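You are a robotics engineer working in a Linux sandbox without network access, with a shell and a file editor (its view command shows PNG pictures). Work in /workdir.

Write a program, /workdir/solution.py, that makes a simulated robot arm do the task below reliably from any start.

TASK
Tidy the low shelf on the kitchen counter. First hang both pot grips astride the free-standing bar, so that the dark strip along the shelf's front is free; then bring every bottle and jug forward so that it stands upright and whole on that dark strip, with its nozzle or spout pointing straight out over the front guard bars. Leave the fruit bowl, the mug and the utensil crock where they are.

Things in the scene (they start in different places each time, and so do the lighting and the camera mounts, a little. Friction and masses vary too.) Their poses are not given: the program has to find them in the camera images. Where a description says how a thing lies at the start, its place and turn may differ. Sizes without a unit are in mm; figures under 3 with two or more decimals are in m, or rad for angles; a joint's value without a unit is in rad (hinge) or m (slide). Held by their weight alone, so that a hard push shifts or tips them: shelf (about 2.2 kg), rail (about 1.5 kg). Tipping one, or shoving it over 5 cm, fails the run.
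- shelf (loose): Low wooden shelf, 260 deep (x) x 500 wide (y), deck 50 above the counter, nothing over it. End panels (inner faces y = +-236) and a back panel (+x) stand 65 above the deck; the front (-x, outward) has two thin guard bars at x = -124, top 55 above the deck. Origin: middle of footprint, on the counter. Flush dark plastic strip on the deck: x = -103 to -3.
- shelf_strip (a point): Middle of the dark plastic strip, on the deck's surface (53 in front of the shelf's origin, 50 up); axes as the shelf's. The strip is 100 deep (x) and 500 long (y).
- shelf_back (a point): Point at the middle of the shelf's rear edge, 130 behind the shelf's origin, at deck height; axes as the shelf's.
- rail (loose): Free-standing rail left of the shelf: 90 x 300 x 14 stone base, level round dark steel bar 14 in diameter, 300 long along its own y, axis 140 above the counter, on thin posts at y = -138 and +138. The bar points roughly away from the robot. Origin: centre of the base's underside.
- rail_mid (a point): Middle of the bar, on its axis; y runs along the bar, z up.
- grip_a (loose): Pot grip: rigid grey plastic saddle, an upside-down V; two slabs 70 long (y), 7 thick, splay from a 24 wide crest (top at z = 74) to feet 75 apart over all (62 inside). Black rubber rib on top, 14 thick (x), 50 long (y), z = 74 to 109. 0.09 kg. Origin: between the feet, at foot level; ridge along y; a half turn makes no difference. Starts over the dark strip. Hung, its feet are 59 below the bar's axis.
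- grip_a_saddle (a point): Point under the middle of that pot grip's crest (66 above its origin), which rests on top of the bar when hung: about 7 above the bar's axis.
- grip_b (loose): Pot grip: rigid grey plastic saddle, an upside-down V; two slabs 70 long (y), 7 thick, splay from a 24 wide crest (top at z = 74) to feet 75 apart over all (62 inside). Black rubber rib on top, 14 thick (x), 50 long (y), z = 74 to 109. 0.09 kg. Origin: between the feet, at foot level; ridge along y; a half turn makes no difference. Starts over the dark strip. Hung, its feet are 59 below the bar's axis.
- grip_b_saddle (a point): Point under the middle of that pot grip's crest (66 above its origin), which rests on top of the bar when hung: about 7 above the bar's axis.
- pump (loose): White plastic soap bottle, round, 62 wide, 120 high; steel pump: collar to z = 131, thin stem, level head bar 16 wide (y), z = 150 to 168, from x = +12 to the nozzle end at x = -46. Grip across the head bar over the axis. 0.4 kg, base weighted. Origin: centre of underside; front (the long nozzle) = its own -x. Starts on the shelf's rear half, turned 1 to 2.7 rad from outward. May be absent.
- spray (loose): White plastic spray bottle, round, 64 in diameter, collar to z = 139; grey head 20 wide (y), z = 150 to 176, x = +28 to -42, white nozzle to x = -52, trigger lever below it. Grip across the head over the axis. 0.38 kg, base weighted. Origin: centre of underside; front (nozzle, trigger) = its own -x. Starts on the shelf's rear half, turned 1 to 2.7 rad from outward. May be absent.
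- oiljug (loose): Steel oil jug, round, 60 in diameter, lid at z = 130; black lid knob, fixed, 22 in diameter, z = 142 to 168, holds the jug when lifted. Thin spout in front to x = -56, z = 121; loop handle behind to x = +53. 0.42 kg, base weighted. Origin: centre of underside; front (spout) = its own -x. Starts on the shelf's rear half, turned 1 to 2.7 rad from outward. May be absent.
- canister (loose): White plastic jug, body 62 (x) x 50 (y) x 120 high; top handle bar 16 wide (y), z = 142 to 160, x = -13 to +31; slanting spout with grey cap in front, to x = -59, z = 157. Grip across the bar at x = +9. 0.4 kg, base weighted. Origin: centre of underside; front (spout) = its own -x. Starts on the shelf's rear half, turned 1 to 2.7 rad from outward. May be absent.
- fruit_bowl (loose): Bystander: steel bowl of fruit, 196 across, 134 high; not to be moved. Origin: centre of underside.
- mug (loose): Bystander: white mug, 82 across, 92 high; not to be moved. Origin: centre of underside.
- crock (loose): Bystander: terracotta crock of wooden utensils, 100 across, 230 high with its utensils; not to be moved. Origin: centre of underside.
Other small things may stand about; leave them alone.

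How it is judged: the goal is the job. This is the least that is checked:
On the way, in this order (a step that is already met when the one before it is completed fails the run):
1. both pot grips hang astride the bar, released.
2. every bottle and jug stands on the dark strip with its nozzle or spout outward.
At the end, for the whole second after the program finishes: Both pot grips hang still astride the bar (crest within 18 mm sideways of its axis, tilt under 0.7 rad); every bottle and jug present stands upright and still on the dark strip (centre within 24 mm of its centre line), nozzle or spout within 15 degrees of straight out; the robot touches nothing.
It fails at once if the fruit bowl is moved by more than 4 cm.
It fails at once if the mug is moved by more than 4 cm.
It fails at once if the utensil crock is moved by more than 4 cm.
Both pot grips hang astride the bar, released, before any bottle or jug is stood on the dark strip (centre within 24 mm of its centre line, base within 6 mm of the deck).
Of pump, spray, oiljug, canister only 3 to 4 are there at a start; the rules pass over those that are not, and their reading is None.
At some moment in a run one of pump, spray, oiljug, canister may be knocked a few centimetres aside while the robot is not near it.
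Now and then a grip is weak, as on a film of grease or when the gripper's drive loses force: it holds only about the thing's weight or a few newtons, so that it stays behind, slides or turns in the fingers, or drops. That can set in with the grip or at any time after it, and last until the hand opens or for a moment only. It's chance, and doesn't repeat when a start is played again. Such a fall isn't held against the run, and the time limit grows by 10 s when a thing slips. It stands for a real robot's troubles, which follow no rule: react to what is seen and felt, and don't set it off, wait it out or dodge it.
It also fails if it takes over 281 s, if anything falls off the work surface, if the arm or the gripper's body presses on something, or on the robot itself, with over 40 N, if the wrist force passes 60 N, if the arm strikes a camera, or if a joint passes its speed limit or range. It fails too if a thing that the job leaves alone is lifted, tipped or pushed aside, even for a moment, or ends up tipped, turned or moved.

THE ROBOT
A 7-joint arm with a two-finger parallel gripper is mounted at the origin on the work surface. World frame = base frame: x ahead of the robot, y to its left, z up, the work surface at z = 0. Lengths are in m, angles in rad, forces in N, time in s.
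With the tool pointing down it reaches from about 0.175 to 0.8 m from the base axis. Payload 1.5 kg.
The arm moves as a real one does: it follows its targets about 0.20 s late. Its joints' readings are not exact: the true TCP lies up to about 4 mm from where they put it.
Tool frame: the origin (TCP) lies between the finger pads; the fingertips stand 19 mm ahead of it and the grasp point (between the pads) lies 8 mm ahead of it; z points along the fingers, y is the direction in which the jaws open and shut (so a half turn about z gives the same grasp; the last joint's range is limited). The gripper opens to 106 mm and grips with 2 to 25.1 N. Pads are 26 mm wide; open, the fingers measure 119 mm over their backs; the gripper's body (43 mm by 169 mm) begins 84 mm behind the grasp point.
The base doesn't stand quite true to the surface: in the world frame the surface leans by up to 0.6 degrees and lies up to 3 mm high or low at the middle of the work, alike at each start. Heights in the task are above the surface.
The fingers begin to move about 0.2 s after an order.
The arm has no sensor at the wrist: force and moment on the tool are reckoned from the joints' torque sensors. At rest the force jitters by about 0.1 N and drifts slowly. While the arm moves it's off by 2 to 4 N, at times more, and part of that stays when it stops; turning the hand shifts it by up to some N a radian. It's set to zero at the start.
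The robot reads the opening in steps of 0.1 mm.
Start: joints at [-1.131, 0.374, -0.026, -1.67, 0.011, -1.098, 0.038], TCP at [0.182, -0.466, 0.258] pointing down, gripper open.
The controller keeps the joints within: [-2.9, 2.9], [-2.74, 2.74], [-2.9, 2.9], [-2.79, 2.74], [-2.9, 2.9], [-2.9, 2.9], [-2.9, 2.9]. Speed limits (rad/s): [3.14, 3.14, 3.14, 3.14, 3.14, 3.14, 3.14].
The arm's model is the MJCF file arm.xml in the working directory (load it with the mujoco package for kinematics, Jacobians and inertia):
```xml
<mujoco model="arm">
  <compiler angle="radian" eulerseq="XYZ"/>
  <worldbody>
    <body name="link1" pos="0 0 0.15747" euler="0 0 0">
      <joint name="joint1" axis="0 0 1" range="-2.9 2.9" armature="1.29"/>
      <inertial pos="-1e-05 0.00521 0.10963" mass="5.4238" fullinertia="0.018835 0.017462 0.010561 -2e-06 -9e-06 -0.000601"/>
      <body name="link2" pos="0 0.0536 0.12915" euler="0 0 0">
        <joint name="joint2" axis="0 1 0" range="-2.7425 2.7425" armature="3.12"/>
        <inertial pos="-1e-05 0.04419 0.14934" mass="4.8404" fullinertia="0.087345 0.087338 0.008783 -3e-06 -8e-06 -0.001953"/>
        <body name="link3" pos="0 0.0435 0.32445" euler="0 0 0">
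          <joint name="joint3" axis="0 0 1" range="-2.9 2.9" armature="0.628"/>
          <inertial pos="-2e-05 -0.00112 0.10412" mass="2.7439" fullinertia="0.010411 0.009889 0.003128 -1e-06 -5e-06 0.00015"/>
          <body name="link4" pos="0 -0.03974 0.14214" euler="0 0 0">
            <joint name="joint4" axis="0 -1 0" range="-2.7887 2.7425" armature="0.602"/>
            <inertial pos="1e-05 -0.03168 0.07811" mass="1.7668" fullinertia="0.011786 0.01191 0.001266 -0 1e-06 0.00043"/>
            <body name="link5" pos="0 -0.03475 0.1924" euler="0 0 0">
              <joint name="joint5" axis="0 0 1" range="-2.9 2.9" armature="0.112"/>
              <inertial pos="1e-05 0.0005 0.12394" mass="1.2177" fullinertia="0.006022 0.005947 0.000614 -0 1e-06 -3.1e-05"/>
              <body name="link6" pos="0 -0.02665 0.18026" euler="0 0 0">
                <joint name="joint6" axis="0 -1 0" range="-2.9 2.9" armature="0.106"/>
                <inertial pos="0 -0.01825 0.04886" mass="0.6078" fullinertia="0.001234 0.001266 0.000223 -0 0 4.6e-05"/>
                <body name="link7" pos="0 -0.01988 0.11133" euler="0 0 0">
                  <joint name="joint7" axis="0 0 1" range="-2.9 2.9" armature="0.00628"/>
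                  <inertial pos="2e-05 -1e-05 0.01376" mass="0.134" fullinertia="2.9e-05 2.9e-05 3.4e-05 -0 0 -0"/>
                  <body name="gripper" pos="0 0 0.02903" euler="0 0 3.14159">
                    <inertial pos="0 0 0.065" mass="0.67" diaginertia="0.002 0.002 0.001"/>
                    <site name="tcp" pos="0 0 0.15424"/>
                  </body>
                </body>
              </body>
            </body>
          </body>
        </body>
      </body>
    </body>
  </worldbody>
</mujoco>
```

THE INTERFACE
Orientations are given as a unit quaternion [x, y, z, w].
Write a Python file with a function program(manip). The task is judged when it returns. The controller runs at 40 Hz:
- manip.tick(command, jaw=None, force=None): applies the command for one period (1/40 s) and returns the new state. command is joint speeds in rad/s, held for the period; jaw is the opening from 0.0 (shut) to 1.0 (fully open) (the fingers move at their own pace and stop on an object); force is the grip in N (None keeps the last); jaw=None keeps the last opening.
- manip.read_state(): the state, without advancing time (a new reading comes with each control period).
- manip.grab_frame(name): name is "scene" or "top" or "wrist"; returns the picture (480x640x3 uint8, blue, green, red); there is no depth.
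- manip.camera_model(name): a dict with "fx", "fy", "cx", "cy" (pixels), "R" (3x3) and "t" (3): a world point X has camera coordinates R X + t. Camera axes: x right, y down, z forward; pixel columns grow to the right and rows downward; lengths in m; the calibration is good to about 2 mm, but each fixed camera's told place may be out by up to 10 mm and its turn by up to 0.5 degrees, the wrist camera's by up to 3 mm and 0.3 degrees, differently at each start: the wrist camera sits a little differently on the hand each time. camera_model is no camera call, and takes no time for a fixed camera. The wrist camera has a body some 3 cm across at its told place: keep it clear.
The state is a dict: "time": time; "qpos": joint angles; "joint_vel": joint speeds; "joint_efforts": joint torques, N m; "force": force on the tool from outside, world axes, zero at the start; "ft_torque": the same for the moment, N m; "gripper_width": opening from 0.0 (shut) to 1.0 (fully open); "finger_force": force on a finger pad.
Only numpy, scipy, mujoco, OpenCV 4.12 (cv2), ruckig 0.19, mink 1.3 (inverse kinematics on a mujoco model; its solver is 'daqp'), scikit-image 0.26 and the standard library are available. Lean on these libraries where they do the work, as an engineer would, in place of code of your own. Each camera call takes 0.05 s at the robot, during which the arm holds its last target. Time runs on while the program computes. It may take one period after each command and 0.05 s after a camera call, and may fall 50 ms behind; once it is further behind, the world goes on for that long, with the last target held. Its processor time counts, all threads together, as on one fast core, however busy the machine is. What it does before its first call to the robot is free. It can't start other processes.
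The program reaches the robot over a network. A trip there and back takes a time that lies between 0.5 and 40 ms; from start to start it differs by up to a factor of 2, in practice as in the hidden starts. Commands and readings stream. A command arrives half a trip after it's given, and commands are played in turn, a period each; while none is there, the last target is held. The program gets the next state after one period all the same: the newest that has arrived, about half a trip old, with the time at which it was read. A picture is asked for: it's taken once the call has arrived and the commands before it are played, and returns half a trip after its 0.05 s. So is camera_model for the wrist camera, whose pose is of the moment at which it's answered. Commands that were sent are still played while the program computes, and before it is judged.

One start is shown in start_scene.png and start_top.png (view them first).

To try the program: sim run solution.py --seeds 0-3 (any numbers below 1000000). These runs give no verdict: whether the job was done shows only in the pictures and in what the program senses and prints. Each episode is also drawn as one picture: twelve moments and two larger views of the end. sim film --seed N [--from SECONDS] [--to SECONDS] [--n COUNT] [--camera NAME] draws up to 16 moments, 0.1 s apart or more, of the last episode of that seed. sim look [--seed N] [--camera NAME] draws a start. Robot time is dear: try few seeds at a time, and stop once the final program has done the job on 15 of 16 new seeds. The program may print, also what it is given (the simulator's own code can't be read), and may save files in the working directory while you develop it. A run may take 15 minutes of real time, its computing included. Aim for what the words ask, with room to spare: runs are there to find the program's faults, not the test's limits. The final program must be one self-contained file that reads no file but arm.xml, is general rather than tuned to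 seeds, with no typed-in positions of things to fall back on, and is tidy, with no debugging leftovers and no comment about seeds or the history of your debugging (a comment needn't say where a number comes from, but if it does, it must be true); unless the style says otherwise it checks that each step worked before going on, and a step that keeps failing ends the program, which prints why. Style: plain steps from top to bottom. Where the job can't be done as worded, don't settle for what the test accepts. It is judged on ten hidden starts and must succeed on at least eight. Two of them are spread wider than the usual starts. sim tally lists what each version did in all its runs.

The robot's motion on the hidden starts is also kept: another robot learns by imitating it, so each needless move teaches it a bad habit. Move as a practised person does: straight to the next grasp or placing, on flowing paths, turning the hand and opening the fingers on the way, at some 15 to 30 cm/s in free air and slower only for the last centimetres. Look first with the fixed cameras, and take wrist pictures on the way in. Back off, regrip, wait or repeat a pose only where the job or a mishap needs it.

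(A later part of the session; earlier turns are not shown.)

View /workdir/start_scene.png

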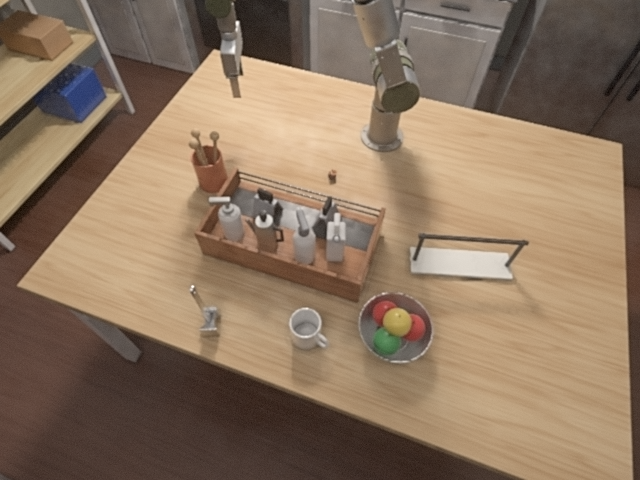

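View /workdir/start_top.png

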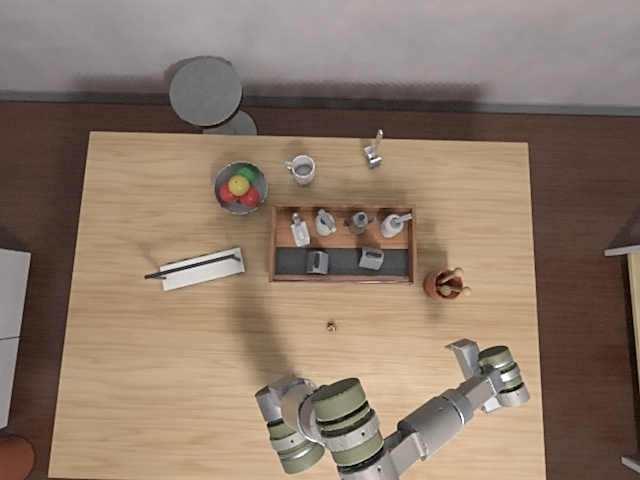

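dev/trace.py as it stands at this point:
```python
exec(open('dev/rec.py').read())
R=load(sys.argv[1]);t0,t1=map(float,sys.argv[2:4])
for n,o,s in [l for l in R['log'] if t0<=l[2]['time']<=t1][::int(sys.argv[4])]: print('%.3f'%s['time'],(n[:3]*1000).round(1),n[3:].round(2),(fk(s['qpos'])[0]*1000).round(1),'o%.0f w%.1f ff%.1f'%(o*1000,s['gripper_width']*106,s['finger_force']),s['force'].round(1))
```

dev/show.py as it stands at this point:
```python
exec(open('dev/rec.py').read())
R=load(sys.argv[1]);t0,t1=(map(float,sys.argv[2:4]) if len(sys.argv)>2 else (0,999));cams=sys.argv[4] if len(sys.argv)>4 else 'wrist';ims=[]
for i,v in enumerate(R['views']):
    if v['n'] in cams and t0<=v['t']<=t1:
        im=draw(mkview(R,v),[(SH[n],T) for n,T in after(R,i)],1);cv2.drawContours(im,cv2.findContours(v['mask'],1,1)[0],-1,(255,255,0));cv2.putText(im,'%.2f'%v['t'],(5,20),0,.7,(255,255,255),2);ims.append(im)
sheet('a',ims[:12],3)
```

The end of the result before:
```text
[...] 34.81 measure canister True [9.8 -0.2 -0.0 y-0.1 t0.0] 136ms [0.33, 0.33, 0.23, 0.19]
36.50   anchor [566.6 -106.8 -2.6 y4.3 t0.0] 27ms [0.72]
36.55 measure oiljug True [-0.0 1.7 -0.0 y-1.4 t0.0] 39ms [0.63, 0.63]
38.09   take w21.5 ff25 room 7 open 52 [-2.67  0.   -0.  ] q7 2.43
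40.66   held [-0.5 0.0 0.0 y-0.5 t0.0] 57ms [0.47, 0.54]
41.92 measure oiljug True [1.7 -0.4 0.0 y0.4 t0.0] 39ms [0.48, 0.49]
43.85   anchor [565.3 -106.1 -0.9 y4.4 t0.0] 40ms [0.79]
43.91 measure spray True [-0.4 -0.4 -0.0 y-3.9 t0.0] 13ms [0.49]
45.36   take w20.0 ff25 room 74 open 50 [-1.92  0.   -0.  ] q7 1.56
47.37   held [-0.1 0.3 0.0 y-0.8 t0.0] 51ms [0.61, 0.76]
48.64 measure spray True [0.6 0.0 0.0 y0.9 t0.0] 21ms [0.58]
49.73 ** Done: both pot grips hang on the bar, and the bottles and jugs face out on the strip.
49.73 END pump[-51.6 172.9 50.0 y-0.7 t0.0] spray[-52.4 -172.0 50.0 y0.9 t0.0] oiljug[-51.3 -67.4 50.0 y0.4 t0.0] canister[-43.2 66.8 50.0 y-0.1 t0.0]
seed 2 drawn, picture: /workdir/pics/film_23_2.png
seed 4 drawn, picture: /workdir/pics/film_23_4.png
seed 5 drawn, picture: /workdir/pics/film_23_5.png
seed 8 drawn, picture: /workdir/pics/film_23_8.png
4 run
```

```bash
cd /workdir; python dev/trace.py 2 22.2 23.0 2; echo; python dev/trace.py 4 15.9 16.5 2; echo;  python dev/trace.py 5 38.8 41 2; echo; python dev/trace.py 8 32.8 35 2; python dev/show.py 5 39 42;cp pics/a.png pics/b.png; python dev/show.py 8 28 35; sim film --seed 5 --from 38.8 --to 41.4 --n 12
```

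View /workdir/pics/a.png

View /workdir/pics/b.png

```text
22.217 [628.6  96.2 205.3] [-1.87  0.    0.  ] [628.8  96.2 205.9] o0 w26.1 ff0.0 [-0.  -2.1  1.6]
22.267 [628.6  96.2 205.3] [-1.87  0.    0.  ] [629.   96.1 205.9] o0 w21.5 ff25.0 [ 0.3 -2.3  1.6]
22.317 [628.6  96.2 205.4] [-1.87  0.    0.  ] [629.   96.  205.9] o0 w21.5 ff25.0 [ 0.2 -2.2  1.4]
22.367 [628.6  96.2 205.8] [-1.87  0.    0.  ] [629.   96.  205.9] o0 w21.5 ff25.0 [ 0.2 -2.2  1.7]
22.417 [628.6  96.2 207.3] [-1.87  0.    0.  ] [629.   96.  205.9] o0 w21.5 ff25.0 [ 0.3 -2.3  1.5]
22.467 [628.6  96.2 210.5] [-1.87  0.    0.  ] [629.   96.  205.9] o0 w21.5 ff25.0 [ 0.2 -2.3  1.5]
22.517 [628.6  96.2 215.5] [-1.87  0.    0.  ] [628.8  96.  205.9] o0 w21.5 ff25.0 [ 0.8 -2.2  1. ]
22.567 [628.5  96.2 222.2] [-1.86  0.    0.  ] [628.   95.9 206.1] o0 w21.5 ff25.0 [ 1.2 -2.7 -2. ]
22.617 [626.1  96.2 230. ] [-1.86  0.    0.  ] [626.6  95.8 207.1] o0 w21.5 ff25.0 [ 0.6 -2.7 -4.7]
22.667 [618.7  96.4 234.9] [-1.84  0.    0.  ] [625.7  95.9 210.7] o0 w21.5 ff25.0 [-0.8 -2.  -5.3]
22.717 [609.5  96.7 235.4] [-1.81  0.    0.  ] [625.3  95.9 216.4] o0 w21.5 ff25.0 [-0.1 -1.5 -4.1]
22.767 [600.6  96.9 235.5] [-1.78  0.    0.  ] [624.3  95.5 222.9] o0 w21.2 ff25.0 [-0.2 -2.2 -3.8]
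22.817 [592.   97.1 235.5] [-1.75  0.    0.  ] [620.8  95.2 228.7] o0 w20.9 ff25.0 [ 1.7 -0.9 -2.8]
22.867 [583.4  97.4 235.6] [-1.71  0.    0.  ] [614.4  95.5 232.3] o0 w20.4 ff25.0 [ 1.7 -1.4 -2.3]
22.917 [574.9  97.6 235.6] [-1.68  0.    0.  ] [608.5  95.9 236.1] o0 w13.0 ff0.2 [ 0.2 -2.   2.7]
22.967 [574.9  97.6 235.6] [-1.68  0.    0.  ] [601.1  96.1 238.6] o50 w4.5 ff0.0 [-0.2 -1.1  0.9]

15.900 [ 465.8 -259.   157.7] [-0.81  0.    0.  ] [ 466.  -259.1  158.2] o0 w13.9 ff25.0 [ 2.2 -0.4  2.2]
15.950 [ 465.8 -259.   157.7] [-0.81  0.    0.  ] [ 466.  -259.   158.1] o0 w13.9 ff25.0 [ 2.  -0.3  2.2]
16.000 [ 465.8 -259.   157.8] [-0.81  0.    0.  ] [ 466.  -259.1  158.1] o0 w13.9 ff25.0 [ 2.  -0.2  2.2]
16.050 [ 465.7 -258.9  158.7] [-0.81  0.    0.  ] [ 466.  -259.1  158.1] o0 w13.9 ff25.0 [ 2.  -0.2  2.3]
16.100 [ 465.5 -258.9  161. ] [-0.81  0.    0.  ] [ 465.9 -259.1  158.2] o0 w13.9 ff14.0 [ 1.9 -0.3  2.3]
16.150 [ 465.2 -258.9  165.1] [-0.81  0.    0.  ] [ 465.9 -259.2  158.2] o0 w14.0 ff3.8 [ 1.9 -0.4  2.2]
16.200 [ 464.7 -258.8  170.9] [-0.81  0.    0.  ] [ 465.4 -258.8  158.3] o0 w14.0 ff3.1 [ 2.3 -0.6  0.5]
16.250 [ 464.1 -258.8  178.5] [-0.81  0.    0.  ] [ 464.1 -258.   159.5] o0 w14.0 ff3.0 [ 1.4 -0.9 -1.3]
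16.300 [ 463.4 -258.7  187.8] [-0.81  0.    0.  ] [ 463.6 -257.8  162.8] o0 w14.0 ff3.0 [ 1.3 -1.2 -2.6]
16.350 [ 462.5 -258.6  198.8] [-0.81  0.    0.  ] [ 463.7 -258.   168.1] o0 w14.0 ff3.0 [ 1.4 -0.9 -2.2]
16.400 [ 461.5 -258.4  211.4] [-0.81  0.    0.  ] [ 463.6 -258.2  174.9] o0 w13.9 ff3.0 [ 1.8 -0.5 -1.7]
16.450 [ 460.4 -258.3  224.7] [-0.81  0.    0.  ] [ 463.2 -258.3  183.1] o0 w6.9 ff0.0 [ 2.2  0.4 -1.2]
16.500 [ 460.4 -258.3  224.7] [-0.81  0.    0.  ] [ 462.5 -258.4  192.7] o50 w2.4 ff0.0 [ 2.1  0.1 -1.1]

38.808 [ 526.5 -414.6  212.4] [-0.81  0.    0.  ] [ 526.6 -414.8  212.9] o0 w19.8 ff25.0 [-0.8 -1.5  0.8]
38.858 [ 526.5 -414.6  212.4] [-0.81  0.    0.  ] [ 526.6 -414.7  212.9] o0 w19.8 ff25.0 [-0.8 -1.7  1.2]
38.908 [ 526.5 -414.6  212.5] [-0.81  0.    0.  ] [ 526.6 -414.7  212.9] o0 w19.8 ff25.0 [-0.8 -1.6  1.4]
38.958 [ 526.5 -414.6  213.4] [-0.81  0.    0.  ] [ 526.6 -414.7  212.9] o0 w19.8 ff25.0 [-0.8 -1.4  1.3]
39.008 [ 526.5 -414.6  215.7] [-0.81  0.    0.  ] [ 526.6 -414.7  212.9] o0 w20.0 ff19.2 [-0.8 -1.4  1.4]
39.058 [ 526.5 -414.6  219.8] [-0.81  0.    0.  ] [ 526.6 -414.7  212.9] o0 w20.0 ff18.6 [-0.7 -1.7  1. ]
39.108 [ 526.5 -414.6  225.6] [-0.81  0.    0.  ] [ 526.2 -414.5  213. ] o0 w20.0 ff18.5 [-0.  -2.5  0.7]
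39.158 [ 525.8 -414.7  233.1] [-0.8  0.   0. ] [ 525.4 -413.7  213.5] o0 w20.0 ff18.5 [-0.1 -2.5 -1.7]
39.208 [ 521.4 -414.7  239.8] [-0.78  0.    0.  ] [ 525.  -413.4  215.9] o0 w20.0 ff18.5 [-0.3 -2.2 -2.9]
39.258 [ 514.1 -414.7  242.3] [-0.74  0.    0.  ] [ 525.  -413.4  221. ] o0 w20.0 ff18.5 [-0.1 -1.7 -2.9]
39.308 [ 507.  -414.8  242.5] [-0.69  0.    0.  ] [ 524.6 -413.3  227.2] o0 w20.0 ff18.5 [ 0.2 -1.9 -3.7]
39.358 [ 500.4 -414.9  242.5] [-0.64  0.    0.  ] [ 522.7 -413.4  233. ] o0 w19.8 ff18.5 [-0.1 -0.  -1.9]
39.408 [ 494.2 -414.9  242.5] [-0.59  0.    0.  ] [ 518.8 -413.9  237.5] o0 w19.8 ff18.5 [ 1.1 -0.9 -1.9]
39.458 [ 488.3 -415.   242.5] [-0.53  0.    0.  ] [ 513.  -414.2  240.2] o0 w19.8 ff18.5 [ 1.3 -1.4 -1.4]
39.508 [ 482.6 -415.   242.6] [-0.48  0.    0.  ] [ 507.2 -414.5  241.7] o0 w19.7 ff18.5 [ 1.9 -1.2 -1.8]
39.558 [ 477.  -415.   242.6] [-0.42  0.    0.  ] [ 501.5 -414.6  242.8] o0 w19.7 ff18.5 [ 0.6 -1.2  0.1]
39.608 [ 471.3 -415.1  242.6] [-0.37  0.    0.  ] [ 495.9 -414.7  243.7] o0 w19.4 ff18.5 [ 0.9 -1.5 -0.6]
39.658 [ 465.7 -415.1  242.6] [-0.31  0.    0.  ] [ 490.3 -415.   244.5] o0 w18.8 ff24.7 [ 1.4 -2.5 -2.1]
39.708 [ 459.9 -415.2  242.7] [-0.26  0.    0.  ] [ 484.7 -415.   244.5] o0 w18.5 ff24.7 [ 1.6 -1.5  0.5]
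39.758 [ 454.  -415.2  242.7] [-0.21  0.    0.  ] [ 479.2 -415.   244.5] o0 w18.5 ff24.7 [ 1.2 -1.3 -0.9]
39.808 [ 447.8 -415.3  242.7] [-0.15  0.    0.  ] [ 473.  -415.   244.6] o0 w18.5 ff24.7 [ 1.6 -1.2 -1. ]
39.858 [ 441.2 -415.3  242.7] [-0.1  0.   0. ] [ 466.7 -415.1  244.6] o0 w18.6 ff24.6 [ 0.5 -1.6 -1. ]
39.908 [ 434.3 -415.4  242.8] [-0.06  0.    0.  ] [ 460.8 -415.2  244.6] o0 w18.6 ff24.6 [ 0.6 -2.9 -1. ]
39.958 [ 427.7 -415.4  242.8] [-0.03  0.    0.  ] [ 455.  -415.2  244.6] o0 w18.6 ff24.7 [ 0.7 -2.5 -1.1]
40.008 [ 421.8 -415.5  242.8] [-0.01  0.    0.  ] [ 448.7 -415.2  244.7] o0 w18.6 ff24.6 [ 0.6 -2.7 -1.3]
40.117 [ 417.2 -415.5  242.8] [0. 0. 0.] [ 434.4 -415.8  245. ] o0 w18.3 ff25.0 [ 1.  -3.4 -2.4]
40.167 [ 414.1 -415.5  242.4] [0.01 0.   0.  ] [ 428.9 -415.9  245.1] o0 w18.2 ff22.3 [ 0.1 -3.2 -0.8]
40.217 [ 412.7 -415.4  240.9] [0.01 0.   0.  ] [ 425.2 -415.9  245.2] o0 w18.2 ff23.1 [ 0.6 -3.1 -1.5]
40.267 [ 412.5 -415.3  237.8] [0.01 0.   0.  ] [ 422.3 -415.9  245.1] o0 w18.0 ff23.1 [ 0.4 -3.3 -0.8]
40.317 [ 412.6 -415.2  233.6] [0.02 0.   0.  ] [ 419.9 -416.3  245. ] o0 w18.0 ff23.0 [ 0.7 -2.3  1.7]
40.367 [ 412.7 -415.1  229.1] [0.02 0.   0.  ] [ 418.3 -417.1  244.9] o0 w18.0 ff23.0 [-0.  -2.5  8.2]
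40.592 [ 412.7 -415.1  244.9] [0.02 0.   0.  ] [ 415.1 -416.5  245.1] o48 w18.8 ff2.3 [ 1.1 -3.7  3.9]
40.642 [ 412.7 -415.1  244.9] [0.02 0.   0.  ] [ 413.7 -415.6  245.2] o48 w25.5 ff0.4 [ 0.5 -3.   1.9]
40.692 [ 412.7 -415.1  244.9] [0.02 0.   0.  ] [ 412.9 -415.3  244.7] o48 w35.0 ff0.0 [ 0.6 -3.2  1.3]
40.742 [ 412.7 -415.1  244.9] [0.02 0.   0.  ] [ 412.7 -414.8  244.3] o48 w43.5 ff0.2 [-0.1 -3.3  0.7]
40.942 [ 412.7 -415.1  244.9] [0.02 0.   0.  ] [ 412.  -415.1  244.6] o48 w48.3 ff0.0 [-1.1 -3.4  1.7]
40.992 [ 412.7 -415.1  244.9] [0.02 0.   0.  ] [ 412.2 -415.1  244.8] o48 w48.3 ff0.0 [-0.9 -3.6  1.5]

32.817 [544.1 -31.8 233.6] [-2.44  0.   -0.49] [550.7 -28.4 234.8] o0 w15.9 ff25.0 [ 0.1  4.6 -4.2]
32.867 [542.4 -32.7 233.6] [-2.5  0.  -0.5] [549.2 -29.2 234.8] o0 w15.9 ff25.0 [-0.8  5.  -5.2]
32.917 [540.7 -33.6 233.6] [-2.56  0.   -0.51] [547.7 -30.  234.8] o0 w15.9 ff25.0 [-0.8  6.  -4.8]
32.967 [538.9 -34.5 233.6] [-2.62  0.   -0.52] [546.2 -30.8 234.9] o0 w15.9 ff25.0 [-0.7  6.5 -4.2]
33.017 [537.1 -35.5 233.6] [-2.68  0.   -0.53] [544.5 -31.6 234.8] o0 w15.9 ff25.0 [-0.5  7.8 -4.7]
33.067 [535.1 -36.5 233.6] [-2.74  0.   -0.54] [542.9 -32.4 234.8] o0 w15.9 ff25.0 [-0.9  8.4 -4.4]
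33.117 [532.9 -37.7 233.6] [-2.81  0.   -0.55] [541.2 -33.3 234.8] o0 w15.9 ff25.0 [ 0.1  8.4 -4.1]
33.167 [530.5 -38.9 233.6] [-2.87  0.   -0.56] [539.4 -34.2 234.8] o0 w15.9 ff25.0 [ 0.6  8.1 -4.5]
33.217 [527.9 -40.3 233.6] [-2.92  0.   -0.57] [537.5 -35.2 234.9] o0 w15.9 ff25.0 [ 0.6  8.2 -4.6]
33.267 [525.2 -41.8 233.7] [-2.98  0.   -0.58] [535.4 -36.3 234.8] o0 w15.9 ff25.0 [ 0.3  7.8 -4.5]
33.317 [522.4 -43.2 233.7] [-3.02  0.   -0.59] [533.2 -37.4 234.8] o0 w15.9 ff25.0 [ 0.1  9.  -4.5]
33.367 [519.7 -44.7 233.7] [-3.05  0.   -0.6 ] [530.8 -38.7 234.8] o0 w15.9 ff25.0 [ 0.3  8.6 -4.3]
33.483 [517.1 -46.  233.6] [-3.06  0.   -0.6 ] [525.1 -41.8 234.3] o0 w15.9 ff25.0 [ 1.1  9.6 -4.9]
33.533 [515.4 -47.1 232.7] [-3.07  0.   -0.6 ] [523.1 -42.8 234. ] o0 w15.9 ff25.0 [ 0.7  9.2 -4.6]
33.583 [514.8 -47.7 230.4] [-3.07  0.   -0.6 ] [521.5 -43.5 233.9] o0 w15.9 ff25.0 [ 1.2  9.3 -4.4]
33.633 [514.8 -48.  226.7] [-3.07  0.   -0.6 ] [520.  -44.4 233.7] o0 w15.9 ff25.0 [ 1.   9.  -4.3]
33.683 [514.8 -48.2 222.2] [-3.07  0.   -0.6 ] [518.6 -45.6 232.9] o0 w15.9 ff25.0 [ 0.4  9.1 -3.5]
33.733 [514.8 -48.4 217.7] [-3.07  0.   -0.6 ] [517.5 -46.7 231.3] o0 w15.9 ff25.0 [ 0.9  8.8 -3.4]
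33.783 [514.8 -48.4 213.8] [-3.07  0.   -0.6 ] [516.7 -47.3 229. ] o0 w15.9 ff25.0 [ 0.6  8.4 -2.2]
33.833 [514.8 -48.4 210.7] [-3.07  0.   -0.6 ] [516.4 -47.6 225.7] o0 w15.9 ff25.0 [ 0.5  8.9 -2.4]
33.883 [514.8 -48.4 208.2] [-3.07  0.   -0.6 ] [516.  -47.6 221.7] o0 w15.9 ff25.0 [ 1.   8.6 -2.6]
33.933 [514.8 -48.4 206.4] [-3.07  0.   -0.6 ] [515.5 -47.4 217.8] o0 w15.9 ff25.0 [ 0.8  7.9 -2.7]
33.983 [514.8 -48.4 204.7] [-3.07  0.   -0.6 ] [515.2 -47.4 214.4] o0 w15.9 ff25.0 [ 0.8  8.1 -2.4]
34.033 [514.8 -48.4 203.8] [-3.07  0.   -0.6 ] [515.1 -47.7 211.7] o0 w15.9 ff25.0 [ 0.1  8.3 -2.8]
34.083 [514.8 -48.4 203.7] [-3.07  0.   -0.6 ] [515.2 -47.9 209.5] o0 w15.9 ff25.0 [ 0.4  8.7 -3.2]
34.133 [514.8 -48.4 203.7] [-3.07  0.   -0.6 ] [515.1 -48.  207.7] o0 w15.9 ff25.0 [ 0.3  8.3 -2.9]
34.183 [514.8 -48.4 203.7] [-3.07  0.   -0.6 ] [515.7 -48.  207. ] o0 w15.9 ff25.0 [ 0.   8.3 -1.1]
34.233 [514.8 -48.4 203.7] [-3.07  0.   -0.6 ] [516.  -48.1 206.9] o0 w15.9 ff25.0 [-0.2  9.2  1.5]
34.483 [514.8 -48.4 203.7] [-3.07  0.   -0.6 ] [515.7 -48.5 205.4] o46 w19.5 ff0.0 [0.2 9.9 1.3]
34.533 [514.8 -48.4 203.7] [-3.07  0.   -0.6 ] [514.  -48.9 203.7] o46 w28.0 ff0.0 [0.4 9.6 0.7]
34.583 [514.8 -48.4 203.7] [-3.07  0.   -0.6 ] [514.  -48.9 203.5] o46 w38.0 ff0.0 [ 0.6 10.   1. ]
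34.633 [514.8 -48.4 203.7] [-3.07  0.   -0.6 ] [514.3 -48.7 203.8] o46 w43.2 ff0.0 [0.9 9.9 0.8]
34.858 [514.8 -48.4 203.8] [-3.07  0.   -0.6 ] [514.1 -48.7 203.5] o46 w45.9 ff0.0 [0.8 9.7 0.3]
34.908 [514.8 -48.4 204.7] [-3.07  0.   -0.6 ] [514.1 -48.8 203.6] o46 w45.9 ff0.0 [0.8 9.5 0.3]
34.958 [514.8 -48.4 207. ] [-3.07  0.   -0.6 ] [514.2 -48.8 203.7] o46 w45.9 ff0.0 [1.  9.5 0.3]
picture: /workdir/pics/part_0_5.png
```

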